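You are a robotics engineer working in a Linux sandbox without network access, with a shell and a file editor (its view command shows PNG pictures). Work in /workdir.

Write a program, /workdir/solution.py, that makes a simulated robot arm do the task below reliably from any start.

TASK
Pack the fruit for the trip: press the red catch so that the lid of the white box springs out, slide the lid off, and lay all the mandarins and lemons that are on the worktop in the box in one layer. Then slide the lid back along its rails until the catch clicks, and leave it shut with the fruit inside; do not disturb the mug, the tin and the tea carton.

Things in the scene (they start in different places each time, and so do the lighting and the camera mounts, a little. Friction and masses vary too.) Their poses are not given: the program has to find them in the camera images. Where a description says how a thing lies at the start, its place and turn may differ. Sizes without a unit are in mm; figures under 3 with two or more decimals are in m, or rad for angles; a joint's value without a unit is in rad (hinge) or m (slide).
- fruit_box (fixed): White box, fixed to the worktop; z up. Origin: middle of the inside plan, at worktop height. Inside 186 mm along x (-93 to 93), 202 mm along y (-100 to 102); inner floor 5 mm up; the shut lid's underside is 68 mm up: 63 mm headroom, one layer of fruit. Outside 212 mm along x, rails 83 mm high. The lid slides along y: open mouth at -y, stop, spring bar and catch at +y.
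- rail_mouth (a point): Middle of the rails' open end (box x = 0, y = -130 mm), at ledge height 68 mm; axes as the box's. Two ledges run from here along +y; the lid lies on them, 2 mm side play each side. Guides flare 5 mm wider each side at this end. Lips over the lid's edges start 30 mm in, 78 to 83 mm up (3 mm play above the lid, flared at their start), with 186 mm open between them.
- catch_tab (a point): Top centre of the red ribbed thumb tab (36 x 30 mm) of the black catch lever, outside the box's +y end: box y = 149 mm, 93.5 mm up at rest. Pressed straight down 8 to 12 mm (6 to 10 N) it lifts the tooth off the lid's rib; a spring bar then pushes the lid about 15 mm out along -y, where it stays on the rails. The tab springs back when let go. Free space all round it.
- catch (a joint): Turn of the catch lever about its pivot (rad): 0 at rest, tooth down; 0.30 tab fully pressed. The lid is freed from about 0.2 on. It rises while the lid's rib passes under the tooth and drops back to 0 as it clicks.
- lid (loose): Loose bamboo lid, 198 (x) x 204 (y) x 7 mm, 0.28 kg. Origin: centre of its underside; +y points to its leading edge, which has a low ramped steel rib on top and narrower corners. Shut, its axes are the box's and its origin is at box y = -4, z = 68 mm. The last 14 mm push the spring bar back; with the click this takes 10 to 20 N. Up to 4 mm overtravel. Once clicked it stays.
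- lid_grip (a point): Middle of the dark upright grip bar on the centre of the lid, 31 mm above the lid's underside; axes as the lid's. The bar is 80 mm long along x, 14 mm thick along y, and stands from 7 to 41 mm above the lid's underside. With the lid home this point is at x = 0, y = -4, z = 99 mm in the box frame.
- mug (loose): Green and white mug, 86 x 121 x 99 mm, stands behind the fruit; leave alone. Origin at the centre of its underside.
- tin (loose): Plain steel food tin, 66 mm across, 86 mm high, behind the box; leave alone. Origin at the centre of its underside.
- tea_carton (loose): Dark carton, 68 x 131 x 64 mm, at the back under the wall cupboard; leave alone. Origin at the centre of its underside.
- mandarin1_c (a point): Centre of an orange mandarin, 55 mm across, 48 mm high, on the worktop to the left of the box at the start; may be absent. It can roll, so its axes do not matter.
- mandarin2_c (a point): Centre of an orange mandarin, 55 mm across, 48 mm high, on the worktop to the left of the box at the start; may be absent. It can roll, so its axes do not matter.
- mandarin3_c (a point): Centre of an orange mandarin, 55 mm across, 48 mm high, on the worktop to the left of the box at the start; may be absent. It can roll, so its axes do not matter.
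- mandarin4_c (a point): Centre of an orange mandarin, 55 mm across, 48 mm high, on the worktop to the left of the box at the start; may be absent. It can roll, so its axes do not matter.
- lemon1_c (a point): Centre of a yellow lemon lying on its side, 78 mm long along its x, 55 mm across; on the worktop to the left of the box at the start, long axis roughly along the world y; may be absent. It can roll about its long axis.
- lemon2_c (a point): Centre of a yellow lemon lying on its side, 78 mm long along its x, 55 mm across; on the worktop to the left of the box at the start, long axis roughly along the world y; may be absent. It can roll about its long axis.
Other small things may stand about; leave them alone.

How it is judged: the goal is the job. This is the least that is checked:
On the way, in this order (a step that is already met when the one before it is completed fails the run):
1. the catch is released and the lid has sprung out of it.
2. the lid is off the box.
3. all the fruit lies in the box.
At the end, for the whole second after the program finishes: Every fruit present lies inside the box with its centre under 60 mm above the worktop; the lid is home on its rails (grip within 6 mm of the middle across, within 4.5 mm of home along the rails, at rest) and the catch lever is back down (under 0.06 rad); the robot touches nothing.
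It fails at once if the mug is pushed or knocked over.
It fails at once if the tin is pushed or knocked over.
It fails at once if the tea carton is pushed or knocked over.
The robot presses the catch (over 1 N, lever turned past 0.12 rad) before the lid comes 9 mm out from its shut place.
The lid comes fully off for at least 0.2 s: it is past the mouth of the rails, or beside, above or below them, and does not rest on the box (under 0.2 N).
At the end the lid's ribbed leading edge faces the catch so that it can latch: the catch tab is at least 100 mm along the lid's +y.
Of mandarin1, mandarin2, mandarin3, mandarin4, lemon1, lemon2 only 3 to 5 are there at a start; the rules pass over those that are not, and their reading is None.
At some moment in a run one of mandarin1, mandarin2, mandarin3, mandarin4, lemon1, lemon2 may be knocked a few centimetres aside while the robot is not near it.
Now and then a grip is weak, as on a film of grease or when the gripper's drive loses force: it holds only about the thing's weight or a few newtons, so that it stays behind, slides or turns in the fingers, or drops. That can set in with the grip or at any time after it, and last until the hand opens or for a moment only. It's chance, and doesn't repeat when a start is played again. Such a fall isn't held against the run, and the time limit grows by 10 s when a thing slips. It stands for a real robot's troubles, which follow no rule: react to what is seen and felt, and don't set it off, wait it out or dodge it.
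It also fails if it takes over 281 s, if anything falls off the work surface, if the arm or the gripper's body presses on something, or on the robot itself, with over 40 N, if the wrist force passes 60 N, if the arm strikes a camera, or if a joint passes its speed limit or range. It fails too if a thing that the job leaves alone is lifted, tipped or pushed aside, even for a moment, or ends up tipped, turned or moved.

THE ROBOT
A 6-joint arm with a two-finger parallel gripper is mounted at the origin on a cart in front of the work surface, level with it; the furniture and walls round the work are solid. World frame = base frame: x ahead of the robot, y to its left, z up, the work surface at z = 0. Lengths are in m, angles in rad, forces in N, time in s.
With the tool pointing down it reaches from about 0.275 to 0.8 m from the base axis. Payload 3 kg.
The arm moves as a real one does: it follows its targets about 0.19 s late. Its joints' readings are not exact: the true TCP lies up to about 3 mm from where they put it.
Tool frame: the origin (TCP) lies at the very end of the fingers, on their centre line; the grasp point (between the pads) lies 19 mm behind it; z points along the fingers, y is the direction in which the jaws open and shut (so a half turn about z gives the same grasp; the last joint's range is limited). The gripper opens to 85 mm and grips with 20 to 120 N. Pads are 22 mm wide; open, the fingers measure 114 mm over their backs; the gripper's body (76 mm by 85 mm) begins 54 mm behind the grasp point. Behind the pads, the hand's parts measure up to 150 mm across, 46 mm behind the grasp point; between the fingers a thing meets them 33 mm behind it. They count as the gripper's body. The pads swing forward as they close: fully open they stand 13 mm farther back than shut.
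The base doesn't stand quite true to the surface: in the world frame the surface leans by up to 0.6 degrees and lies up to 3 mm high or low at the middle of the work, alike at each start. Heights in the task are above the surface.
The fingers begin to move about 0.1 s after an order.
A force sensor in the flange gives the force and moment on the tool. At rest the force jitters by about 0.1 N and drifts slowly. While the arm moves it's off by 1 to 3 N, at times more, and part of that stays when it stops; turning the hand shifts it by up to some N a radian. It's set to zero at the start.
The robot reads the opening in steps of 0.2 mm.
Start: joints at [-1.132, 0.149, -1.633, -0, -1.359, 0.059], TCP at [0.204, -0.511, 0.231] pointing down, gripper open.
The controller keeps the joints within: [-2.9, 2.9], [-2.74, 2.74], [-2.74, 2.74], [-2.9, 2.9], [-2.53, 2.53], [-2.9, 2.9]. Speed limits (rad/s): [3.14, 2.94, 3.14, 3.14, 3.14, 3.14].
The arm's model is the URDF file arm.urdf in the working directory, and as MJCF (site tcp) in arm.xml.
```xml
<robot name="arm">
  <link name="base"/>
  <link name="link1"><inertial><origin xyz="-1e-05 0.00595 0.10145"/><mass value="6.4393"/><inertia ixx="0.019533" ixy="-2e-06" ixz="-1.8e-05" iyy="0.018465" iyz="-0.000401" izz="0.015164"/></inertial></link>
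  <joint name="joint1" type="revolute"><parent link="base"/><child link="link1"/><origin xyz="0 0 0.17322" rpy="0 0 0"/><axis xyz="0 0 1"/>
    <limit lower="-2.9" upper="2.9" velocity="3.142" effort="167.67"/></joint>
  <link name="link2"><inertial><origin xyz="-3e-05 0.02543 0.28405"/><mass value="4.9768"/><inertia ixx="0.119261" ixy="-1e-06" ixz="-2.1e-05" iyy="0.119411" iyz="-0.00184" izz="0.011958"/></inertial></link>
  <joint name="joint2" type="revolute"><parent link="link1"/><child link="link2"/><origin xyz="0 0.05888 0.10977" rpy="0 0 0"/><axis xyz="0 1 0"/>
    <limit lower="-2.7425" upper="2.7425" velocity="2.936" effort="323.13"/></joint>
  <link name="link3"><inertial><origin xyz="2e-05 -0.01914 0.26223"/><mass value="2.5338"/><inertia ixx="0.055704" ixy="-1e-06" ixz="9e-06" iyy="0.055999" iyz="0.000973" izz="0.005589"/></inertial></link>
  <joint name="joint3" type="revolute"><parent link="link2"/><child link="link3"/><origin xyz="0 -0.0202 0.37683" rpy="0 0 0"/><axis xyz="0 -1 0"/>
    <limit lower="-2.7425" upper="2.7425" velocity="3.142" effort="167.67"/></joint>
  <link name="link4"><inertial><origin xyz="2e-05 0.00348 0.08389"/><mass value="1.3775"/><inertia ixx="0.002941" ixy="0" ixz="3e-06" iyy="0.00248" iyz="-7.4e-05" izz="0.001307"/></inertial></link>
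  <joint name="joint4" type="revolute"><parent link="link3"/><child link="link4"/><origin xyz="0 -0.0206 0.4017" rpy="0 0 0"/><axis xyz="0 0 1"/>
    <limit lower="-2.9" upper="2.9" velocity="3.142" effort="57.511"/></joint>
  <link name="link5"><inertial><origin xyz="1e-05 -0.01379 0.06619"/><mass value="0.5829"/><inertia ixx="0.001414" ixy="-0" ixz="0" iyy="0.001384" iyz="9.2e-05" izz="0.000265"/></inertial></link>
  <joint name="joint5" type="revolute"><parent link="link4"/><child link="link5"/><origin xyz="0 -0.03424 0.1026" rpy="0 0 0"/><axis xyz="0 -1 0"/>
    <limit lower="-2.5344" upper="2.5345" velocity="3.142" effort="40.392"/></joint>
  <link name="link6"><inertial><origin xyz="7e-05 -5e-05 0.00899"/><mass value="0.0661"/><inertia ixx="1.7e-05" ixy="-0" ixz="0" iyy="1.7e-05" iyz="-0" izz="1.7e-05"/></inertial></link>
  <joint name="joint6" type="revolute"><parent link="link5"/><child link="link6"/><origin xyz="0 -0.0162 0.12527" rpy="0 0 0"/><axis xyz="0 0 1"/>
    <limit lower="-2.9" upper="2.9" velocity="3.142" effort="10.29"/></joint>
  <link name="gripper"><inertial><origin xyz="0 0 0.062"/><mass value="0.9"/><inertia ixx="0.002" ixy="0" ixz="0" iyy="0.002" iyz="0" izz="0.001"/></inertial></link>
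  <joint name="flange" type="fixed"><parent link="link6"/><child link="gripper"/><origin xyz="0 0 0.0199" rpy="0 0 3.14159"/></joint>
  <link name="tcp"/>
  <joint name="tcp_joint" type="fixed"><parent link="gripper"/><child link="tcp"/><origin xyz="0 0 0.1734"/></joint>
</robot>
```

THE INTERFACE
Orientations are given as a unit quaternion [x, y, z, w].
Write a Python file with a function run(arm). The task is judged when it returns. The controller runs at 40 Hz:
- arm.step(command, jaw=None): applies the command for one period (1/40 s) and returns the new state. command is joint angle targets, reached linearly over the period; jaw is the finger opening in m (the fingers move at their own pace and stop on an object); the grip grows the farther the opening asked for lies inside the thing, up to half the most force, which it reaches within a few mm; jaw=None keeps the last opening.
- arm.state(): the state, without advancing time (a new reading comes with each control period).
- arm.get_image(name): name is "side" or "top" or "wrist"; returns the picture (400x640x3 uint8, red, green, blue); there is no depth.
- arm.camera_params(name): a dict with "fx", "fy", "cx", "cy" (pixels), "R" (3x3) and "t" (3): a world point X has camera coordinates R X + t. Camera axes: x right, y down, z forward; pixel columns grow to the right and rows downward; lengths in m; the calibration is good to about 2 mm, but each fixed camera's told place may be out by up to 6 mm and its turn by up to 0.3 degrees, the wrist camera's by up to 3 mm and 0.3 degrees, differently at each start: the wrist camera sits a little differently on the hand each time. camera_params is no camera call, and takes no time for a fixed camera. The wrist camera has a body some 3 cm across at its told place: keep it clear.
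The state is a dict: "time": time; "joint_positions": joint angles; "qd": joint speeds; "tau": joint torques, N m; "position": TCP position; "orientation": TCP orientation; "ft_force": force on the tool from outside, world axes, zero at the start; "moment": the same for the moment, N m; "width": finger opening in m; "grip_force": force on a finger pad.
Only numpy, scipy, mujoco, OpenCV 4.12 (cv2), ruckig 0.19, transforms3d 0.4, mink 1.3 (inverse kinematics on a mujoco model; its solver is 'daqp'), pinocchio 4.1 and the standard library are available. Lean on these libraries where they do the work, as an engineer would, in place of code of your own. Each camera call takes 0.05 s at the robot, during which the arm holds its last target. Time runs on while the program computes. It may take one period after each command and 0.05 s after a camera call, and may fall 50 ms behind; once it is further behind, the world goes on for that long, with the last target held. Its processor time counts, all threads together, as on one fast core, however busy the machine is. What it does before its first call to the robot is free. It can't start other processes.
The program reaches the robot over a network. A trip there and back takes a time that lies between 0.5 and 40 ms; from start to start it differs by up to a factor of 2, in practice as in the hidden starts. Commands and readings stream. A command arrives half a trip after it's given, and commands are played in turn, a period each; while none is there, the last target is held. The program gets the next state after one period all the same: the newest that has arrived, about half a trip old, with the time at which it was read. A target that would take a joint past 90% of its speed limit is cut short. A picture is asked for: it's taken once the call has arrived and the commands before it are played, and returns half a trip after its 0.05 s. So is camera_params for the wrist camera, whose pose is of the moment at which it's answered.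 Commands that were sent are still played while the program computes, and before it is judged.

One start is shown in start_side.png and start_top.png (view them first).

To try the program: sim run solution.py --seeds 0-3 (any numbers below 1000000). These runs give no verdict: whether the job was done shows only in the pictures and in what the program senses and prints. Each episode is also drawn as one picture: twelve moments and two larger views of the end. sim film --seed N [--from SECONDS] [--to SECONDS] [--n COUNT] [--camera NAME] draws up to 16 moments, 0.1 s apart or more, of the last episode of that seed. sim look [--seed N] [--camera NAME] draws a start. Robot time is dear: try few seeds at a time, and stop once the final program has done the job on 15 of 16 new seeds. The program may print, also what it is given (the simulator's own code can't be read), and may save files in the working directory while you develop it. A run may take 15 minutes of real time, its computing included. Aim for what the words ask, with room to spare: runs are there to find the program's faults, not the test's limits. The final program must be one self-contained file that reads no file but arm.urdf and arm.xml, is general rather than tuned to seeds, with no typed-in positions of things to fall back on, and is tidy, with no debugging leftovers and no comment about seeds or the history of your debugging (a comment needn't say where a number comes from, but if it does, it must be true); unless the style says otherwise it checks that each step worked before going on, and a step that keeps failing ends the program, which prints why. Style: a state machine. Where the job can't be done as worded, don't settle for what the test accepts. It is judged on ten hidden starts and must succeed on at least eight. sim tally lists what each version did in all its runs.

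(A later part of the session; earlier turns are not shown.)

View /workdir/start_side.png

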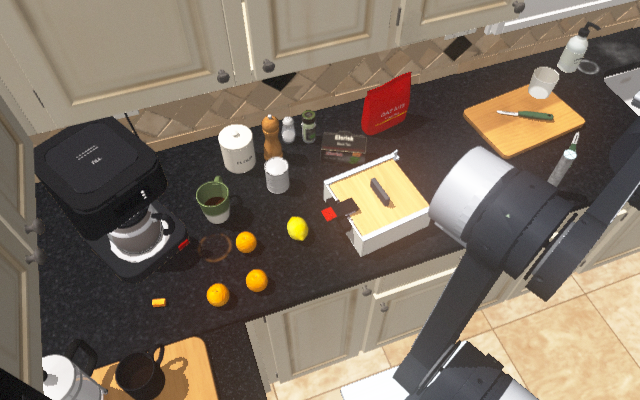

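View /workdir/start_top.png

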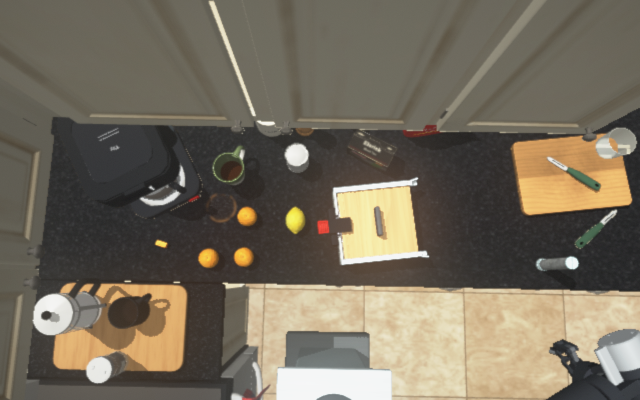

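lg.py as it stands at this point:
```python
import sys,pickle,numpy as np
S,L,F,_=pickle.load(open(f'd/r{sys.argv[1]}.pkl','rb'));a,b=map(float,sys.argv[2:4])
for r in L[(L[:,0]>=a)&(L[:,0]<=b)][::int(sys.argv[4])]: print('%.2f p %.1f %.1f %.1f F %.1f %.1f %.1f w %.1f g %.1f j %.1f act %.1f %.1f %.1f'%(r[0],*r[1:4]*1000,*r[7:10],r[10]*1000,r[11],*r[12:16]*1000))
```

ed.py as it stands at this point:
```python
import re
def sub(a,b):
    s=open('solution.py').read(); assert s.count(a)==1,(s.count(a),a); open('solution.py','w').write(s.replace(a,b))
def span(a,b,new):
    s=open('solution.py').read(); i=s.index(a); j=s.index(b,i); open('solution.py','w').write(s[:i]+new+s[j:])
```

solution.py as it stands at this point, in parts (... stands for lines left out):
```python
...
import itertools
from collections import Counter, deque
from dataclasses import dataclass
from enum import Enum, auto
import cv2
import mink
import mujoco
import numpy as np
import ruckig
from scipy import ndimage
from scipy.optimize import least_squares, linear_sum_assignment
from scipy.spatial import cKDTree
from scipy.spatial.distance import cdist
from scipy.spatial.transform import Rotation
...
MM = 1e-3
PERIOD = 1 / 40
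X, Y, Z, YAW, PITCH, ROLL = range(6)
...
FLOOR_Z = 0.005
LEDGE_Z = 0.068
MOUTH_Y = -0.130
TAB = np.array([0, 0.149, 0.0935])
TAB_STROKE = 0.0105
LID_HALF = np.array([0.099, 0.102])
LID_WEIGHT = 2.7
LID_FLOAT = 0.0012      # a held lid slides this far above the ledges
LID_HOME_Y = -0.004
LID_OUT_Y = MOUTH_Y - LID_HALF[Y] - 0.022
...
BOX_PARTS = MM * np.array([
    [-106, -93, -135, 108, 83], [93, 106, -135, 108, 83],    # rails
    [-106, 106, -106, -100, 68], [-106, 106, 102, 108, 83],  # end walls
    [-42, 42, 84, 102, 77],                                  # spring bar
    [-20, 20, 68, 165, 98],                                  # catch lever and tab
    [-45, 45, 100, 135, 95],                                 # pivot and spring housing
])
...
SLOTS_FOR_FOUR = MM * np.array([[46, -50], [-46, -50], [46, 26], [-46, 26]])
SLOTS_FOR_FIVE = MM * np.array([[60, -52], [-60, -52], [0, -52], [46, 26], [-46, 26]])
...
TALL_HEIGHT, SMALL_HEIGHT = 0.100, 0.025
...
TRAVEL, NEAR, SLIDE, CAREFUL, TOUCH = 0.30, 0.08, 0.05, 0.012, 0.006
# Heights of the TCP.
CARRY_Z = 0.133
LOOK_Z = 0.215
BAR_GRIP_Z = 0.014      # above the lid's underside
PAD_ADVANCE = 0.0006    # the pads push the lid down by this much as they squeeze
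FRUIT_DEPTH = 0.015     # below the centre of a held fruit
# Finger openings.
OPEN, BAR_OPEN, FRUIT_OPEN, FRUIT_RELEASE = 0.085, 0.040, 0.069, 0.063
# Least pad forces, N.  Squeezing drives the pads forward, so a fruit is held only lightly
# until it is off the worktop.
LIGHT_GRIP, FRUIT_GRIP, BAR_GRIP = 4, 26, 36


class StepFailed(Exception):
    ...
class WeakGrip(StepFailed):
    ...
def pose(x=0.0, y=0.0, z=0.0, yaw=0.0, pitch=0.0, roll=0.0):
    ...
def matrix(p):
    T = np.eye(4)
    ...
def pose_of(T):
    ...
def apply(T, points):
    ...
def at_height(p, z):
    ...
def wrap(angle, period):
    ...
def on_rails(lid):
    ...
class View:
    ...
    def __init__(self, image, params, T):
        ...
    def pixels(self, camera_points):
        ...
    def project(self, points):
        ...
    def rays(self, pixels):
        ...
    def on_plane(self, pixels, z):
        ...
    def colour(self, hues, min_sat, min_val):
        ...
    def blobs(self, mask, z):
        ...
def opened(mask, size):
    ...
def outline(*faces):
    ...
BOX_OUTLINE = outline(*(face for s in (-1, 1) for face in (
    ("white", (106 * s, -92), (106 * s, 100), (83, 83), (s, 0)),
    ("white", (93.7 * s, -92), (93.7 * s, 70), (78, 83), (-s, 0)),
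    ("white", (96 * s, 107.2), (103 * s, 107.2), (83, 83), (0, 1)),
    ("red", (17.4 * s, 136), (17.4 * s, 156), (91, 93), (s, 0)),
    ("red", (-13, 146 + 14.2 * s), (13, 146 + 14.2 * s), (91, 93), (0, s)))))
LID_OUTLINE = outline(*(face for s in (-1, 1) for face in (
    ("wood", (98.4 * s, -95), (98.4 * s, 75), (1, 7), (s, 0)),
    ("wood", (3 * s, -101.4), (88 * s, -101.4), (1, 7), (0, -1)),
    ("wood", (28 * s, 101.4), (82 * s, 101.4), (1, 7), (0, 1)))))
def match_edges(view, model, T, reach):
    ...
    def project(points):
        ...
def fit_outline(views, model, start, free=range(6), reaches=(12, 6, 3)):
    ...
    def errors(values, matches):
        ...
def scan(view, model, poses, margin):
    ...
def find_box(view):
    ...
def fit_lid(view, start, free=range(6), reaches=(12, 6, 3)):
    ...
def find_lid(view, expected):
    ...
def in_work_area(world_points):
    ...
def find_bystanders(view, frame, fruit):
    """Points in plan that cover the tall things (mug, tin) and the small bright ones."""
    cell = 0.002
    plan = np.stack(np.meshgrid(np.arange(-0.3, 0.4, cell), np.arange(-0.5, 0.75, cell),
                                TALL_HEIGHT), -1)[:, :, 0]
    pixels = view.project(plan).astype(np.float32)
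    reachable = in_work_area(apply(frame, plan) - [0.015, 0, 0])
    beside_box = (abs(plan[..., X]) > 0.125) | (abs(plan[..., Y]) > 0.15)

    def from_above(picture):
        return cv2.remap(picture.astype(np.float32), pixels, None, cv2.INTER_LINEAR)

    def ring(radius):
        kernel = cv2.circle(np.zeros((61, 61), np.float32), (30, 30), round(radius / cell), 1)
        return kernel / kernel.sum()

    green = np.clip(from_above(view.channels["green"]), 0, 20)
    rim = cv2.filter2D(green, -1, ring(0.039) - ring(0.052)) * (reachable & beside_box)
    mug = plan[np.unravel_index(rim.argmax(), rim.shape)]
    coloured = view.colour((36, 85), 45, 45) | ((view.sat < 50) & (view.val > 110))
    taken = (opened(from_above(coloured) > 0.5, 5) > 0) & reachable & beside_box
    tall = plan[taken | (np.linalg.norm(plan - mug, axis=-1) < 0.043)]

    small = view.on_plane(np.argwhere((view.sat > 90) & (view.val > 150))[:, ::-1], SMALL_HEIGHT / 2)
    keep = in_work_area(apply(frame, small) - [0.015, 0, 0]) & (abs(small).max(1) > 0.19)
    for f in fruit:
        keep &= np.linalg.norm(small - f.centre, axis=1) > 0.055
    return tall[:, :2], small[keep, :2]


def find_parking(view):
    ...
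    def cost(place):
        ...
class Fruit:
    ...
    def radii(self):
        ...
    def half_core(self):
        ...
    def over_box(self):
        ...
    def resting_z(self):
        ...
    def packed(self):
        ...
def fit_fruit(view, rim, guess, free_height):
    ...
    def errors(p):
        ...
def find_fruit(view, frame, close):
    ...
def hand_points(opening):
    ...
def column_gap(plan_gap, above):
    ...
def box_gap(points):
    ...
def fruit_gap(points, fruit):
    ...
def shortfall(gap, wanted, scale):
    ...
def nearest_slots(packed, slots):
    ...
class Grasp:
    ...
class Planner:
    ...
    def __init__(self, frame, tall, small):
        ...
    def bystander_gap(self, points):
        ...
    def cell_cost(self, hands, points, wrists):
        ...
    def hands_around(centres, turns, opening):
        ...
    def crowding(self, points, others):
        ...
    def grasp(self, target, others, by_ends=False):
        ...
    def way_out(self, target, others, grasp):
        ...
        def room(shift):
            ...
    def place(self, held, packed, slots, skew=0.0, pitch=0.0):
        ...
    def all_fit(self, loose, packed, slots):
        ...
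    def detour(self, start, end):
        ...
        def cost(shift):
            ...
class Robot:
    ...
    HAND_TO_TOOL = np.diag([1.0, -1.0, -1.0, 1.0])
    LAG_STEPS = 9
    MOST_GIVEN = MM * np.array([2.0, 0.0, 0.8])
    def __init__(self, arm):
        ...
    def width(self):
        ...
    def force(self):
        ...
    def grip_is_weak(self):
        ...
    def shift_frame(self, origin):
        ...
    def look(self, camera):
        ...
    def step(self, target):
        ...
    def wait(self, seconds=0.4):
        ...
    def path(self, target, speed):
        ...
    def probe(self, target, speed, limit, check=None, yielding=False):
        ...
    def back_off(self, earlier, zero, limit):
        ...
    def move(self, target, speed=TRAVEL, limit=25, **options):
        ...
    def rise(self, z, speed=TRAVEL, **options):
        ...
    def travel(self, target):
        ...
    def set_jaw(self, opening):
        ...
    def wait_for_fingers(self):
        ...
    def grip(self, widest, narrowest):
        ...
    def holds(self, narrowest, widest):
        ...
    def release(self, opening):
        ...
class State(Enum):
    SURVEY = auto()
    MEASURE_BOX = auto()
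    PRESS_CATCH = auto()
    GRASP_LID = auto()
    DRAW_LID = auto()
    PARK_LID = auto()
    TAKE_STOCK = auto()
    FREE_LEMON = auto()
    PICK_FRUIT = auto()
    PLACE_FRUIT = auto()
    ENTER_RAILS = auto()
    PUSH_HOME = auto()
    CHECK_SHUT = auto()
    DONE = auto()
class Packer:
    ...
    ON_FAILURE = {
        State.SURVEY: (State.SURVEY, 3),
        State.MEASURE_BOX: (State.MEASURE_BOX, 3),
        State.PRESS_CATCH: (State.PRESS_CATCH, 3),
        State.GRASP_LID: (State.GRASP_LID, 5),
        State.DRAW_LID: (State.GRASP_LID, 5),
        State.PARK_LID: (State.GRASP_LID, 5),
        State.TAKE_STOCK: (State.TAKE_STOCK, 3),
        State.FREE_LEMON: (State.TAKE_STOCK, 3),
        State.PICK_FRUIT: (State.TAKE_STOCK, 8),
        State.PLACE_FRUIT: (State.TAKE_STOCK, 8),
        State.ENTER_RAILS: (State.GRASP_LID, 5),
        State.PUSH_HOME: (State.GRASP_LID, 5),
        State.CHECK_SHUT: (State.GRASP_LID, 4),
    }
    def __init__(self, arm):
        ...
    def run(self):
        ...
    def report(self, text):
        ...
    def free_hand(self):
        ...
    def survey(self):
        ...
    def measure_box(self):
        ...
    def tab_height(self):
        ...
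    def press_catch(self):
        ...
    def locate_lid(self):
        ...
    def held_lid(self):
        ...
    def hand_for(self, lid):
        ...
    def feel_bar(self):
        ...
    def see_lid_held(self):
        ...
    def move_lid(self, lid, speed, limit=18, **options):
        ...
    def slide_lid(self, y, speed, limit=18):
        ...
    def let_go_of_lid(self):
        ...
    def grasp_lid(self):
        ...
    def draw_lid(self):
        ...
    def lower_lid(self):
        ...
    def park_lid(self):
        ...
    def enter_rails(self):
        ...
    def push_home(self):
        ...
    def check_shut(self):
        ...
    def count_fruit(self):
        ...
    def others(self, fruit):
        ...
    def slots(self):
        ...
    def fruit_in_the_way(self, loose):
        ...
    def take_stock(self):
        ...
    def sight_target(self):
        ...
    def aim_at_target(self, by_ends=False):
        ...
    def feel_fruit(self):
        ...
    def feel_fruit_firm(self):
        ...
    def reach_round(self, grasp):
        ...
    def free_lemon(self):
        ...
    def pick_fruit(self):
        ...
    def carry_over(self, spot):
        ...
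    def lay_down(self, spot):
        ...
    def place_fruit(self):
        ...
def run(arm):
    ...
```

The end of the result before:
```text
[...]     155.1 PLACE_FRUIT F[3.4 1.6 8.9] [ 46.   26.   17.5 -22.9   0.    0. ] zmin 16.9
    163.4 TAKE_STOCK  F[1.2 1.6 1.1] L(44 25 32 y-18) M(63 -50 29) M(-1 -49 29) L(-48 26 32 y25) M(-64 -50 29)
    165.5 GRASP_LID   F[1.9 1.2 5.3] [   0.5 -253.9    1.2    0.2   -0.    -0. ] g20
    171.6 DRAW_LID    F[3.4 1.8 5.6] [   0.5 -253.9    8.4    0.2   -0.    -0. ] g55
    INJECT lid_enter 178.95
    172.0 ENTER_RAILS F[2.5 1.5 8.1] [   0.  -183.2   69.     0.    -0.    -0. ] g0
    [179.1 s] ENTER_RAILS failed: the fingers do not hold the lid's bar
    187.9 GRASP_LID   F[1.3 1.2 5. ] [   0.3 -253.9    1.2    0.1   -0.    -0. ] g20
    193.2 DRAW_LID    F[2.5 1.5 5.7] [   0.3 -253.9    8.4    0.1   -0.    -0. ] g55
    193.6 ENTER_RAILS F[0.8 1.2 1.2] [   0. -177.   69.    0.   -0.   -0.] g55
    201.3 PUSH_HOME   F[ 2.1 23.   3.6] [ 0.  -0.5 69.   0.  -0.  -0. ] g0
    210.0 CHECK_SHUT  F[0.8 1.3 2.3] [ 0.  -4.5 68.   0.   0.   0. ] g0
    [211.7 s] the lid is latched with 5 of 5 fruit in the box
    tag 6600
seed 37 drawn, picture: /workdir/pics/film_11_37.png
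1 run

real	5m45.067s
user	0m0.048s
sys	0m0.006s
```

```bash
cd /workdir; python3 lg.py 6600 85.5 89.6 12; awk 'length>100{print FILENAME": "FNR}' solution.py; sed -n '/^# ---.* robot/,$p' solution.py
```

```text
85.50 p 10.0 10.0 130.2 F 1.4 -3.1 -0.2 w 49.0 g 40.2 j 48.3 act 10.1 10.8 133.3
85.80 p 10.0 10.0 107.1 F 1.3 -3.1 0.1 w 49.0 g 40.1 j 48.3 act 12.9 9.9 125.4
86.10 p 10.0 10.0 83.1 F 0.6 -3.1 -0.4 w 49.0 g 40.2 j 48.3 act 10.4 10.1 99.0
86.40 p 10.0 10.0 60.7 F 1.3 -3.6 -0.8 w 49.0 g 40.2 j 48.3 act 10.1 9.9 74.8
86.70 p 10.0 10.0 56.4 F 1.0 -3.5 -0.4 w 49.0 g 40.2 j 48.3 act 9.8 9.8 60.0
87.00 p 10.0 10.0 41.5 F 0.7 -3.1 -0.8 w 49.0 g 40.2 j 48.3 act 10.1 9.7 51.1
87.30 p 10.0 10.0 30.0 F 1.1 -3.7 -0.3 w 49.0 g 40.2 j 48.3 act 9.9 9.6 36.2
87.60 p 10.0 10.0 27.6 F 1.1 -3.2 -0.3 w 49.0 g 40.2 j 48.3 act 9.9 9.6 29.9
87.90 p 10.0 10.0 24.0 F 0.8 -4.7 0.4 w 49.0 g 40.2 j 48.3 act 10.0 9.5 26.4
88.20 p 10.0 10.0 25.2 F 1.0 -11.6 2.3 w 49.0 g 41.0 j 48.3 act 10.4 9.3 24.1
88.50 p 10.0 10.0 25.2 F 1.2 -11.8 2.4 w 49.0 g 41.0 j 48.3 act 10.4 9.3 24.1
88.80 p 10.0 10.0 25.2 F 4.6 -33.0 3.4 w 58.8 g 0.0 j 59.0 act 10.5 6.2 24.5
89.10 p 10.0 10.0 31.2 F 4.3 -33.2 3.3 w 58.8 g 0.0 j 59.0 act 10.5 6.2 24.5
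89.40 p 10.0 10.0 54.7 F 1.5 -17.4 -0.5 w 58.8 g 0.0 j 59.0 act 7.1 7.1 31.4
solution.py: 332
solution.py: 1113
solution.py: 1165
# ------------------------------------------------------------------------------- robot

class Robot:
    """Straight, force-guarded hand moves and camera views, both in a working frame."""

    HAND_TO_TOOL = np.diag([1.0, -1.0, -1.0, 1.0])
    LAG_STEPS = 9
    MOST_GIVEN = MM * np.array([2.0, 0.0, 0.8])

    def __init__(self, arm):
        self.ik = mink.Configuration(mujoco.MjModel.from_xml_path("arm.xml"))
        self.ik_task = mink.FrameTask("tcp", "site", position_cost=1.0, orientation_cost=0.3)
        self.arm = arm
        self.state = arm.state()
        self.ik.update(np.array(self.state["joint_positions"]))
        tool = self.ik.get_transform_frame_to_world("tcp", "site").as_matrix()
        self.frame = np.eye(4)
        self.pose = pose_of(tool @ self.HAND_TO_TOOL)
        self.corrections = {"top": np.eye(4), "wrist": np.eye(4)}
        self.jaw = OPEN
        self.squeeze = 0                # the fingers creep shut until they feel this force
        self.pad_forces = deque([0.0], maxlen=6)
        self.forces = deque([self.state["ft_force"]], maxlen=3)
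        self.free_force = np.zeros(3)   # the reading while the held thing touches nothing

    @property
    def width(self):
        return self.state["width"]

    @property
    def force(self):
        return np.mean(self.forces, 0) @ self.frame[:3, :3]

    @property
    def grip_is_weak(self):
        return self.jaw < self.width - 0.0025 and max(self.pad_forces) < 15

    def shift_frame(self, origin):
        """Move the working frame to a pose given in the present one."""
        self.frame = self.frame @ matrix(origin)
        self.pose = pose_of(np.linalg.inv(matrix(origin)) @ matrix(self.pose))

    def look(self, camera):
        image, params = self.arm.get_image(camera), self.arm.camera_params(camera)
        T = np.eye(4)
        T[:3, :3], T[:3, 3] = params["R"], params["t"]
        return View(image, params, self.corrections[camera] @ T @ self.frame)

    def step(self, target):
        self.pose = np.array(target)
        self.ik_task.set_target(
            mink.SE3.from_matrix(self.frame @ matrix(self.pose) @ self.HAND_TO_TOOL))
        for _ in range(2):
            speeds = mink.solve_ik(self.ik, [self.ik_task], PERIOD, "daqp", damping=1e-6)
            self.ik.integrate_inplace(speeds, PERIOD)
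        if self.state["grip_force"] < self.squeeze and self.jaw > self.width - 0.006:
            self.jaw = max(0.0, self.jaw - 0.006 * PERIOD)
        self.state = self.arm.step(self.ik.q.copy(), self.jaw)
        self.forces.append(self.state["ft_force"])
        self.pad_forces.append(self.state["grip_force"])

    def wait(self, seconds=0.4):
        """Hold the target; by default for as long as the arm needs to come to rest."""
        for _ in range(round(seconds / PERIOD)):
            self.step(self.pose)

    def path(self, target, speed):
        order = ruckig.InputParameter(6)
        order.current_position = [0.0] * 6
        order.target_position = np.round(target - self.pose, 6).tolist()
        order.max_velocity = [speed] * 3 + [min(1.3, 6 * speed)] * 3
        order.max_acceleration = [0.8] * 3 + [3.0] * 3
        order.max_jerk = [5.0] * 3 + [18.0] * 3
        order.synchronization = ruckig.Synchronization.Phase
        trajectory = ruckig.Trajectory(6)
        ruckig.Ruckig(6).calculate(order, trajectory)
        times = np.append(np.arange(PERIOD, trajectory.duration, PERIOD), trajectory.duration)
        return [self.pose + trajectory.at_time(t)[0] for t in times]

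    def probe(self, target, speed, limit, check=None, yielding=False):
        """Move straight to a pose; return True if a force over `limit` ended the move.

        `check` is called each period.  A yielding hand measures forces against `free_force`
        and gives way to them along x and z.
        """
        zero = self.free_force if yielding else self.force
        preload = np.linalg.norm(self.force - zero)
        given = np.zeros(6)
        trail = deque([self.pose], maxlen=self.LAG_STEPS)
        for waypoint in self.path(target, speed):
            self.step(waypoint + given)
            force = self.force - zero
            preload = min(preload, np.linalg.norm(force))
            if np.linalg.norm(force) > max(limit, preload + limit / 2):
                self.back_off(trail[0], zero, limit)
                return True
            if check:
                check()
            if yielding:
                given[:3] += 0.2 * MM * PERIOD * (force - np.clip(force, -4, 4))
                given[:3] = np.clip(given[:3], -self.MOST_GIVEN, self.MOST_GIVEN)
            trail.append(self.pose)
        return False

    def back_off(self, earlier, zero, limit):
        """Undo what was ordered while the arm lagged, and ease off until the force is small."""
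        back = earlier - self.pose
        for waypoint in np.linspace(self.pose, earlier, 4)[1:]:
            self.step(waypoint)
        self.wait(0.3)
        nudge = pose(*back[:3]) * 0.3 * MM / max(np.linalg.norm(back[:3]), 1e-6)
        for _ in range(10):
            if np.linalg.norm(self.force - zero) < limit + 6:
                break
            self.step(self.pose + nudge)

    def move(self, target, speed=TRAVEL, limit=25, **options):
        if self.probe(target, speed, limit, **options):
            raise StepFailed("the hand met something on its way")

    def rise(self, z, speed=TRAVEL, **options):
        if self.pose[Z] < z - MM:
            self.move(at_height(self.pose, z), speed, limit=40, **options)

    def travel(self, target):
        """Go to a pose above the things on the worktop and come to rest."""
        self.rise(CARRY_Z)
        self.move(target)
        self.wait()

    def set_jaw(self, opening):
        self.squeeze, self.jaw = 0, opening

    def wait_for_fingers(self):
        self.wait(0.25)
        for _ in range(20):
            before = self.width
            self.wait(0.1)
            if abs(self.width - before) < 0.3 * MM:
                return

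    def grip(self, widest, narrowest):
        """Close quickly to `widest`, then slowly until the pads hold something lightly."""
        self.set_jaw(widest)
        self.wait(0.25)
        self.squeeze = LIGHT_GRIP
        while (self.state["grip_force"] < LIGHT_GRIP
               and self.jaw > max(narrowest, self.width - 0.005)):
            self.step(self.pose)
        self.wait(0.2)

    def holds(self, narrowest, widest):
        return narrowest < self.width < widest and max(self.pad_forces) > 0.2

    def release(self, opening):
        self.set_jaw(opening)
        self.wait_for_fingers()


# ----------------------------------------------------------------------- state machine

class State(Enum):
    SURVEY = auto()
    MEASURE_BOX = auto()
    PRESS_CATCH = auto()
    GRASP_LID = auto()
    DRAW_LID = auto()
    PARK_LID = auto()
    TAKE_STOCK = auto()
    FREE_LEMON = auto()
    PICK_FRUIT = auto()
    PLACE_FRUIT = auto()
    ENTER_RAILS = auto()
    PUSH_HOME = auto()
    CHECK_SHUT = auto()
    DONE = auto()


class Packer:
    """Each state is a method that checks its own work and returns the next state."""

    # For each state: where to go on when it fails, and how many failures end the job.
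    ON_FAILURE = {
        State.SURVEY: (State.SURVEY, 3),
        State.MEASURE_BOX: (State.MEASURE_BOX, 3),
        State.PRESS_CATCH: (State.PRESS_CATCH, 3),
        State.GRASP_LID: (State.GRASP_LID, 5),
        State.DRAW_LID: (State.GRASP_LID, 5),
        State.PARK_LID: (State.GRASP_LID, 5),
        State.TAKE_STOCK: (State.TAKE_STOCK, 3),
        State.FREE_LEMON: (State.TAKE_STOCK, 3),
        State.PICK_FRUIT: (State.TAKE_STOCK, 8),
        State.PLACE_FRUIT: (State.TAKE_STOCK, 8),
        State.ENTER_RAILS: (State.GRASP_LID, 5),
        State.PUSH_HOME: (State.GRASP_LID, 5),
        State.CHECK_SHUT: (State.GRASP_LID, 4),
    }

    def __init__(self, arm):
        self.robot = Robot(arm)
        self.failures = Counter()
        self.overview = None        # top view before the arm hides anything
        self.planner = None
        self.parking = None
        self.lid = pose(0, LID_HOME_Y, LEDGE_Z)
        self.lid_shut_y = None      # the lid and the tab as seen before the box is opened
        self.tab_rest_z = None
        self.lid_in_hand = None     # the lid's matrix in the hand's frame while it is held
        self.fruit_count = 0        # as seen at the start
        self.fruit_lost = 0
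        self.tidyings_left = 4      # moves that only make room
        self.fruit = []
        self.target = None
        self.source = None          # hand pose at which the target was picked up
        self.spot = None            # hand pose at which it is to be laid down
        self.filled = False

    def run(self):
        state = State.SURVEY
        while state is not State.DONE:
            try:
                state = getattr(self, state.name.lower())()
            except StepFailed as reason:
                self.report(f"{state.name} failed: {reason}")
                self.failures[state] += 1
                retry, allowed = self.ON_FAILURE[state]
                self.free_hand()
                if self.failures[state] >= allowed:
                    self.report(f"giving up: {state.name} failed {allowed} times")
                    return
                state = retry
        total = max(self.fruit_count, len(self.fruit))
        self.report(f"the lid is latched with {len(self.fruit)} of {total} fruit in the box")

    def report(self, text):
        print(f"[{self.robot.state['time']:5.1f} s] {text}")

    def free_hand(self):
        """After a failure: bring whatever is still held to rest, let go and rise."""
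        robot = self.robot
        robot.wait()
        if self.lid_in_hand is not None:
            lid = self.held_lid()
            if robot.holds(0.008, 0.03) and not on_rails(lid) and lid[Z] > 0.005:
                clear = lid + pose(y=min(0, LID_OUT_Y - lid[Y]))
                for goal, speed in ((clear, 2 * CAREFUL), (at_height(self.parking, lid[Z]), SLIDE)):
                    if robot.probe(self.hand_for(goal), speed, 20):
                        break
                else:
                    self.lower_lid()
            self.lid, self.lid_in_hand = self.held_lid(), None
            robot.release(BAR_OPEN)
        elif robot.squeeze:
            if robot.holds(0.03, OPEN) and robot.pose[Z] > 0.025:
                robot.probe(at_height(robot.pose, 0.012), CAREFUL, 4)
            robot.release(max(FRUIT_RELEASE, min(OPEN, robot.width + 0.008)))
        robot.probe(at_height(robot.pose, max(robot.pose[Z], CARRY_Z)), NEAR, 40)

    # Finding and opening the box

    def survey(self):
        view = self.robot.look("top")
        box = find_box(view)
        self.robot.shift_frame(box)
        view.T = view.T @ matrix(box)
        self.overview = view
        return State.MEASURE_BOX

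    def measure_box(self):
        """Views with the hand turned three ways give the box and the wrist camera's error."""
        robot = self.robot
        robot.rise(LOOK_Z + 0.03)
        views = []
        for station in (pose(0, 0.02, LOOK_Z, -1.4), pose(0, 0.01, LOOK_Z, 1.4),
                        pose(-0.03, 0.01, LOOK_Z)):
            robot.travel(station)
            views.append(robot.look("wrist"))
        box, _, _ = fit_outline(views, BOX_OUTLINE, pose(), [X, Y, YAW], (24, 12))
        box, mount, share = fit_outline(views, BOX_OUTLINE, box, range(12), (8, 4, 2))
        if share < 0.6:
            raise StepFailed("the box's outline does not fit the wrist pictures")
        robot.shift_frame(box)
        top = self.overview
        top_error = matrix(pose(*-top.T[:3, :2] @ box[:2]))     # makes both cameras agree
        top.T = top_error @ top.T @ matrix(box)
        for camera, error in (("wrist", matrix(mount)), ("top", top_error)):
            robot.corrections[camera] = error @ robot.corrections[camera]

        fruit = find_fruit(top, robot.frame, close=False)
        self.fruit_count = len(fruit)
        self.planner = Planner(robot.frame, *find_bystanders(top, robot.frame, fruit))
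        self.parking = find_parking(top)
        self.lid_shut_y = self.locate_lid()[Y]
        self.tab_rest_z = self.tab_height()
        return State.PRESS_CATCH

    def tab_height(self):
        edges = BOX_OUTLINE[BOX_OUTLINE["channel"] == "red"]
        tab, _, share = fit_outline([self.robot.look("wrist")], edges, pose(), [Z], (8, 3))
        if share < 0.4:
            raise StepFailed("the tab is not in the wrist picture")
        return TAB[Z] + tab[Z]

    def press_catch(self):
        robot = self.robot
        robot.set_jaw(0.0)
        robot.travel(pose(*TAB[:2], CARRY_Z))
        robot.move(pose(*TAB) + pose(z=0.006), NEAR)
        robot.wait_for_fingers()
        if not robot.probe(pose(*TAB) - pose(z=0.008), TOUCH, 2.2):
            raise StepFailed("the fingers did not meet the tab")
        stroke = TAB_STROKE + 0.002 * self.failures[State.PRESS_CATCH]
        robot.probe(at_height(robot.pose, min(robot.pose[Z], TAB[Z]) - stroke), TOUCH, 10)
        robot.wait(0.6)
        robot.rise(TAB[Z] + 0.005, SLIDE)
        self.lid = pose(0, self.lid_shut_y - 0.017, LEDGE_Z)
        if self.locate_lid()[Y] > self.lid_shut_y - 0.009:
            raise StepFailed("the lid did not spring out")
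        return State.GRASP_LID

    # Handling the lid

    def locate_lid(self):
        robot = self.robot
        robot.rise(CARRY_Z)
        robot.set_jaw(OPEN)
        robot.travel(pose(self.lid[X] - 0.025, self.lid[Y], LOOK_Z - (LEDGE_Z - self.lid[Z]) / 2))
        self.lid = find_lid(robot.look("wrist"), self.lid)
        return self.lid

    def held_lid(self):
        return pose_of(matrix(self.robot.pose) @ self.lid_in_hand)

    def hand_for(self, lid):
        return pose_of(matrix(lid) @ np.linalg.inv(self.lid_in_hand))

    def feel_bar(self):
        if not self.robot.holds(0.010, 0.018):
            raise StepFailed("the fingers do not hold the lid's bar")
        if self.robot.grip_is_weak:
            lid = self.held_lid()
            if on_rails(lid - pose(y=0.01)) or (self.filled and lid[Y] < MOUTH_Y - LID_HALF[Y]):
                raise WeakGrip("the grip on the lid has gone weak")

    def see_lid_held(self):
        """Check in the wrist picture that the lid is where the hand should have it."""
        self.robot.wait()
        expected = self.held_lid()
        seen, share = fit_lid(self.robot.look("wrist"), expected)
        error = seen - expected
        if share < 0.35 or np.linalg.norm(error[:3]) > 0.004 or abs(error[3:]).max() > 0.03:
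            raise StepFailed("the lid has slipped in the fingers")

    def move_lid(self, lid, speed, limit=18, **options):
        self.robot.move(self.hand_for(lid), speed, limit, check=self.feel_bar, **options)

    def slide_lid(self, y, speed, limit=18):
        lid = self.held_lid()
        lid[Y] = y
        self.move_lid(lid, speed, limit, yielding=True)

    def let_go_of_lid(self):
        self.lid, self.lid_in_hand = self.held_lid(), None
        self.robot.release(BAR_OPEN)
        self.robot.rise(self.lid[Z] + 0.05, 2 * NEAR)

    def grasp_lid(self):
        robot = self.robot
        lid = self.locate_lid()
        if not self.filled and abs(lid[Z]) < 0.003:
            return State.TAKE_STOCK
        grasp = pose_of(matrix(lid) @ matrix(pose(z=BAR_GRIP_Z)))
        if on_rails(self.lid):
            grasp[YAW] = 0.0
        robot.set_jaw(BAR_OPEN)
        robot.move(pose_of(matrix(grasp) @ matrix(pose(z=0.04))))
        robot.move(grasp, SLIDE, 10)
        robot.wait(0.3)
        robot.free_force = robot.force - [0, 0, LID_WEIGHT]
        robot.release(0.022)
        robot.grip(0.017, 0.009)
        self.lid_in_hand = matrix(pose(z=-BAR_GRIP_Z - PAD_ADVANCE))
        self.feel_bar()
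        robot.move(robot.pose + pose(z=PAD_ADVANCE + LID_FLOAT), CAREFUL, 35)
        robot.squeeze = BAR_GRIP
        return State.PUSH_HOME if self.filled and on_rails(self.lid) else State.DRAW_LID

    def draw_lid(self):
        """Bring the lid level about its higher end, and draw it clear of the rails."""
        lid = self.held_lid()
        ends = apply(matrix(lid), [[0, LID_HALF[Y], 0], [0, -LID_HALF[Y], 0]])
        level = pose(*lid[:2], max(ends[:, Z].max(), 0.008), lid[YAW])
        self.move_lid(level, 2 * CAREFUL, 25, yielding=True)
        clear_y = LID_OUT_Y - LID_HALF[X] * abs(np.sin(lid[YAW]))
        if lid[Y] > clear_y + 0.005:
            self.move_lid(self.held_lid() - pose(y=0.008), CAREFUL, 22)
            self.slide_lid(clear_y, SLIDE)
        return State.ENTER_RAILS if self.filled else State.PARK_LID

    def lower_lid(self):
        """Lower the held lid onto its parking place.  Returns whether it touched down."""
        for z, speed in ((0.028, NEAR), (0.005, CAREFUL), (-0.006, TOUCH)):
            if z < self.held_lid()[Z] and self.robot.probe(
                    self.hand_for(at_height(self.parking, z)), speed, 8 if speed == NEAR else 4.5):
                return True
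        return False

    def park_lid(self):
        self.move_lid(at_height(self.parking, self.held_lid()[Z]), NEAR)
        if not self.lower_lid():
            raise StepFailed("the lid did not meet the worktop")
        self.let_go_of_lid()
        if abs(self.locate_lid()[Z]) > 0.003:
            raise StepFailed("the lid does not lie flat on the worktop")
        return State.TAKE_STOCK

    def enter_rails(self):
        """Lead the lid in between the flared guides, just above the ledges, and under the lips."""
        at_mouth = MOUTH_Y - LID_HALF[Y]
        self.move_lid(at_height(self.held_lid(), LEDGE_Z + 0.003), NEAR)
        self.move_lid(pose(0, at_mouth - 0.010, LEDGE_Z + 0.003), NEAR)
        self.see_lid_held()
        self.slide_lid(at_mouth + 0.008, CAREFUL, 10)
        self.move_lid(self.held_lid() + pose(y=0.012, z=-0.002), CAREFUL, 12, yielding=True)
        self.slide_lid(at_mouth + 0.055, CAREFUL)
        return State.PUSH_HOME

    def push_home(self):
        """Slide the lid up to the spring bar, then push it a little past the click."""
        robot = self.robot
        if self.held_lid()[Y] < self.lid_shut_y - 0.028:
            self.slide_lid(self.lid_shut_y - 0.028, SLIDE, 22)
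        push = 30 if self.failures[State.CHECK_SHUT] else 22
        for y, speed in ((-0.005, CAREFUL), (0.007, TOUCH)):
            to_go = self.lid_shut_y + y - self.held_lid()[Y]
            if to_go > 0 and robot.probe(robot.pose + pose(y=to_go), speed, push,
                                         self.feel_bar, yielding=True):
                break
        robot.wait()
        self.let_go_of_lid()
        return State.CHECK_SHUT

    def check_shut(self):
        """With the hand off, the lid and the tab must be where they were at the start."""
        self.lid = pose(0, self.lid_shut_y, LEDGE_Z)
        lid = self.locate_lid()
        if not on_rails(self.lid) or abs(lid[Y] - self.lid_shut_y) > 0.002:
            raise StepFailed("the lid is not home")
        if self.tab_height() < self.tab_rest_z - 0.002:
            raise StepFailed("the catch has not dropped")
        return State.DONE

    # Handling the fruit

    def count_fruit(self):
        """Look into the box and over the worktop, and further afield if a fruit is missing."""
        robot = self.robot
        fruit = []
        for x, y in ((-0.03, 0), (-0.06, 0.22), (-0.08, 0.38), (0.03, 0), (-0.1, 0), (-0.03, -0.2)):
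            robot.rise(CARRY_Z)
            robot.set_jaw(OPEN)
            robot.travel(pose(x, y, LOOK_Z))
            seen = find_fruit(robot.look("wrist"), robot.frame, close=True)
            near = [f for f in seen if np.linalg.norm(f.centre[:2] - (x, y)) < 0.22]
            afar = [f for f in find_fruit(robot.look("top"), robot.frame, close=False) if not f.over_box]
            for new in near + afar:
                if all(np.linalg.norm(new.centre - f.centre) > 0.035 for f in fruit):
                    fruit.append(new)
            if len(fruit) >= self.fruit_count - self.fruit_lost:
                return fruit
        if not self.failures[State.TAKE_STOCK]:
            raise StepFailed(f"only {len(fruit)} of {self.fruit_count} fruit are to be seen")
        self.fruit_lost = self.fruit_count - len(fruit)
        self.report(f"{self.fruit_lost} fruit not found within reach; packing the rest")
        return fruit

    def others(self, fruit):
        return [f for f in self.fruit if f is not fruit]

    def slots(self):
        return SLOTS_FOR_FOUR if len(self.fruit) <= 4 else SLOTS_FOR_FIVE

    def fruit_in_the_way(self, loose):
        """A packed fruit that has strayed so far from its slot that the rest will not fit."""
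        packed, slots = [f for f in self.fruit if f.packed], self.slots()
        strayed = {packed[i]: np.linalg.norm(packed[i].centre[:2] - slots[k])
                   for i, k in zip(*nearest_slots(packed, slots))}
        strays = [f for f in strayed if strayed[f] > 0.015
                  and self.planner.grasp(f, self.others(f)).cost < 20]
        if strays and not self.planner.all_fit(loose, packed, slots):
            return max(strays, key=strayed.get)
        return None

    def take_stock(self):
        """Choose the next fruit: mandarins first, as three of them fit across the box."""
        self.fruit = self.count_fruit()
        loose = [f for f in self.fruit if not f.packed]
        if not loose:
            self.filled = True
            return State.GRASP_LID
        if self.tidyings_left and not any(f.over_box for f in loose):
            self.target = self.fruit_in_the_way(loose)
            if self.target:
                self.tidyings_left -= 1
                return State.PICK_FRUIT
        costs = {f: self.planner.grasp(f, self.others(f)).cost for f in loose}
        self.target = min(loose, key=lambda f: (min(costs[f], 100) + 10 * f.lemon
                                                - 20 * f.over_box + 3 * f.centre[Y]))
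        if self.tidyings_left and self.target.lemon and not self.target.over_box:
            by_ends = self.planner.grasp(self.target, self.others(self.target), by_ends=True)
            if by_ends.cost + 6 < costs[self.target]:
                self.tidyings_left -= 1
                return State.FREE_LEMON
        return State.PICK_FRUIT

    def sight_target(self):
        """Find the chosen fruit and its neighbours again from close by.  Returns how far off it was."""
        seen = find_fruit(self.robot.look("wrist"), self.robot.frame, close=True)
        distances = [np.linalg.norm(f.centre - self.target.centre) for f in seen]
        if min(distances, default=np.inf) > 0.07:
            raise StepFailed("the fruit is no longer there")
        hidden = [old for old in self.others(self.target)
                  if old.packed or all(np.linalg.norm(old.centre - f.centre) > 0.04 for f in seen)]
        self.target = seen[np.argmin(distances)]
        self.fruit = hidden + [f for f in seen if f is self.target or not f.over_box]
        return min(distances)

    def aim_at_target(self, by_ends=False):
        """Hover over the fruit until a fresh picture confirms its place.  Returns the grasp."""
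        moved = np.inf
        for _ in range(7):
            grasp = self.planner.grasp(self.target, self.others(self.target), by_ends)
            if np.isinf(grasp.cost):
                raise StepFailed("there is no room for the fingers round the fruit")
            self.robot.set_jaw(grasp.opening)
            self.robot.travel(at_height(grasp.hand, CARRY_Z))
            if moved < 0.003:
                return grasp
            moved = self.sight_target()
        raise StepFailed("the fruit does not lie still")

    def feel_fruit(self):
        if not self.robot.holds(0.040, 0.068):
            raise StepFailed("the fingers do not hold the fruit")

    def feel_fruit_firm(self):
        self.feel_fruit()
        if self.robot.grip_is_weak:
            raise WeakGrip("the grip on the fruit has gone weak")

    def reach_round(self, grasp):
        """Lower the open fingers round the fruit, slowly where a fingertip nears the worktop."""
        robot = self.robot
        robot.move(grasp.hand + pose(z=0.05), 2 * NEAR, 12)
        if grasp.withdrawn:
            robot.move(grasp.hand + pose(z=0.005), SLIDE, 8)
            robot.probe(grasp.hand, CAREFUL, 4)
        else:
            robot.move(grasp.hand, SLIDE, 8)

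    def free_lemon(self):
        """Take a lemon that has no room at its sides by the ends, and move it into the open."""
        robot = self.robot
        grasp = self.aim_at_target(by_ends=True)
        shift = self.planner.way_out(self.target, self.others(self.target), grasp)
        self.reach_round(grasp)
        robot.grip(0.082, 0.060)
        if not robot.holds(0.060, OPEN):
            raise StepFailed("the fingers do not hold the lemon")
        robot.move(grasp.hand + pose(z=0.005), SLIDE)
        robot.move(robot.pose + shift, SLIDE)
        robot.probe(grasp.hand + shift, TOUCH, 3)
        robot.release(OPEN)
        robot.rise(CARRY_Z, 2 * NEAR)
        return State.TAKE_STOCK

    def pick_fruit(self):
        robot = self.robot
        grasp = self.aim_at_target()
        packed = [f for f in self.others(self.target) if f.packed]
        skew = wrap(self.target.yaw - grasp.hand[YAW], np.pi)
        pitch = grasp.hand[PITCH] if self.target.lemon else 0.0
        spot, cost = self.planner.place(self.target, packed, self.slots(), skew, pitch)
        if np.isinf(cost):
            raise StepFailed("there is no room left in the box")
        self.source = grasp.hand
        self.spot = pose_of(matrix(spot) @ matrix(pose(z=grasp.withdrawn)))
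        self.reach_round(grasp)
        robot.grip(0.060, 0.042)
        self.feel_fruit()
        robot.rise(grasp.hand[Z] + 0.012, SLIDE)
        robot.squeeze = FRUIT_GRIP
        robot.wait(0.15)
        try:
            robot.rise(CARRY_Z, 2 * NEAR, check=self.feel_fruit_firm)
        except WeakGrip:
            robot.wait(0.25)
            self.lay_down(self.source)
            raise
        return State.PLACE_FRUIT

    def carry_over(self, spot):
        robot = self.robot
        robot.rise(CARRY_Z, NEAR, check=self.feel_fruit)
        above = at_height(spot, CARRY_Z)
        for waypoint in [*self.planner.detour(robot.pose, above), above]:
            robot.move(waypoint, check=self.feel_fruit)
        robot.wait(0.3)

    def lay_down(self, spot):
        """Lower the fruit until it touches.  If that is at the spot, let go and return True."""
        robot = self.robot
        for height, speed, limit in ((0.045, NEAR, 10), (0.016, SLIDE, 7), (0.005, CAREFUL, 4),
                                     (-0.002, TOUCH, 3)):
            stop = spot + pose(z=height)
            if stop[Z] < robot.pose[Z] and robot.probe(stop, speed, limit, self.feel_fruit):
                break
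        if robot.pose[Z] > spot[Z] + 0.02:
            return False
        robot.wait(0.15)
        robot.release(robot.width + 0.010)
        robot.rise(spot[Z] + 0.045, NEAR)
        return True

    def place_fruit(self):
        self.carry_over(self.spot)
        if not self.lay_down(self.spot):
            self.carry_over(self.source)
            self.lay_down(self.source)
            raise StepFailed("the fruit met something on its way into the box")
        return State.TAKE_STOCK


def run(arm):
    Packer(arm).run()
```

```bash
cd /workdir; python3 - <<'E'
from ed import *
sub('''        self.set_jaw(opening)
        self.wait_for_fingers()

''','''        """Open the fingers, but stop early if their backs come up against something."""
        zero, start = self.force, self.width
        for jaw in [*np.arange(start, opening, 0.04 * PERIOD), opening]:
            self.set_jaw(jaw)
            self.step(self.pose)
            if self.state["grip_force"] > 1:
                zero = self.force
            elif self.width > start + 0.005 and np.linalg.norm((self.force - zero)[:2]) > 15:
                self.set_jaw(self.width)
                break
        self.wait(0.25)

''')
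sub('''        robot.release(0.022)
''','''        robot.set_jaw(0.022)
        robot.wait_for_fingers()
''')
sub('''    small = view.on_plane(np.argwhere((view.sat > 90) & (view.val > 150))[:, ::-1], SMALL_HEIGHT / 2)
''','''    vivid = np.argwhere((view.sat > 90) & (view.val > 150))[:, ::-1]
    small = view.on_plane(vivid, SMALL_HEIGHT / 2)
''')
sub('''            afar = [f for f in find_fruit(robot.look("top"), robot.frame, close=False) if not f.over_box]
            for new in near + afar:''','''            afar = find_fruit(robot.look("top"), robot.frame, close=False)
            for new in near + [f for f in afar if not f.over_box]:''')
sub('Find the chosen fruit and its neighbours again from close by.  Returns how far off it was.','See the chosen fruit and its neighbours from close by.  Returns how far off it was.')
sub('''        for x, y in ((-0.03, 0), (-0.06, 0.22), (-0.08, 0.38), (0.03, 0), (-0.1, 0), (-0.03, -0.2)):''','''        for x, y in VIEWPOINTS:''')
sub('''# Finger openings.''','''# Where the hand looks for fruit from; the first place is over the box.
VIEWPOINTS = (-0.03, 0), (-0.06, 0.22), (-0.08, 0.38), (0.02, 0), (-0.1, 0), (-0.03, -0.2)
# Finger openings.''')
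sub('''        self.robot.rise(self.lid[Z] + 0.05, 2 * NEAR)''','''        self.robot.rise(self.lid[Z] + 0.05, 2 * NEAR)''')
sub('''        robot = self.robot
        robot.rise(LOOK_Z + 0.03)''','''        robot = self.robot
        robot.rise(LOOK_Z + 0.03)''')
E
python3 -m pyflakes solution.py 2>&1 | head -3; python3 -c "import solution"; time sim run solution.py --seeds 100-105
```

```text
seed 100: ran (147.1 s, 4.3 s of it while the program computed)
  peaks (forces smoothed over 0.04 s; joint_speed as a share of its limit): {'wrist_N': 24.16, 'joint_speed': 0.41}
  printed:
    [145.7 s] the lid is latched with 4 of 4 fruit in the box
seed 101: ran (179.76 s, 6.28 s of it while the program computed)
  peaks (forces smoothed over 0.04 s; joint_speed as a share of its limit): {'wrist_N': 25.5, 'joint_speed': 0.41}
  printed:
    [ 36.1 s] PARK_LID failed: the lid does not lie flat on the worktop
    [178.3 s] the lid is latched with 5 of 5 fruit in the box
seed 102: ran (131.41 s, 3.38 s of it while the program computed)
  peaks (forces smoothed over 0.04 s; joint_speed as a share of its limit): {'wrist_N': 25.0, 'joint_speed': 0.52}
  printed:
    [130.0 s] the lid is latched with 3 of 3 fruit in the box
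seed 103: ran (130.69 s, 2.87 s of it while the program computed)
  peaks (forces smoothed over 0.04 s; joint_speed as a share of its limit): {'wrist_N': 25.31, 'joint_speed': 0.41}
  printed:
    [129.3 s] the lid is latched with 3 of 3 fruit in the box
seed 104: ran (146.64 s, 4.2 s of it while the program computed)
  peaks (forces smoothed over 0.04 s; joint_speed as a share of its limit): {'wrist_N': 24.96, 'joint_speed': 0.41}
  printed:
    [145.2 s] the lid is latched with 4 of 4 fruit in the box
seed 105: ran (149.98 s, 3.37 s of it while the program computed)
  peaks (forces smoothed over 0.04 s; joint_speed as a share of its limit): {'wrist_N': 23.13, 'joint_speed': 0.41}
  printed:
    [122.0 s] ENTER_RAILS failed: the fingers do not hold the lid's bar
    [148.5 s] the lid is latched with 4 of 4 fruit in the box
seed 100 drawn, picture: /workdir/pics/film_17_100.png
seed 101 drawn, picture: /workdir/pics/film_17_101.png
seed 102 drawn, picture: /workdir/pics/film_17_102.png
seed 103 drawn, picture: /workdir/pics/film_17_103.png
seed 104 drawn, picture: /workdir/pics/film_17_104.png
seed 105 drawn, picture: /workdir/pics/film_17_105.png
6 run

real	8m35.637s
user	0m0.031s
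sys	0m0.008s
```

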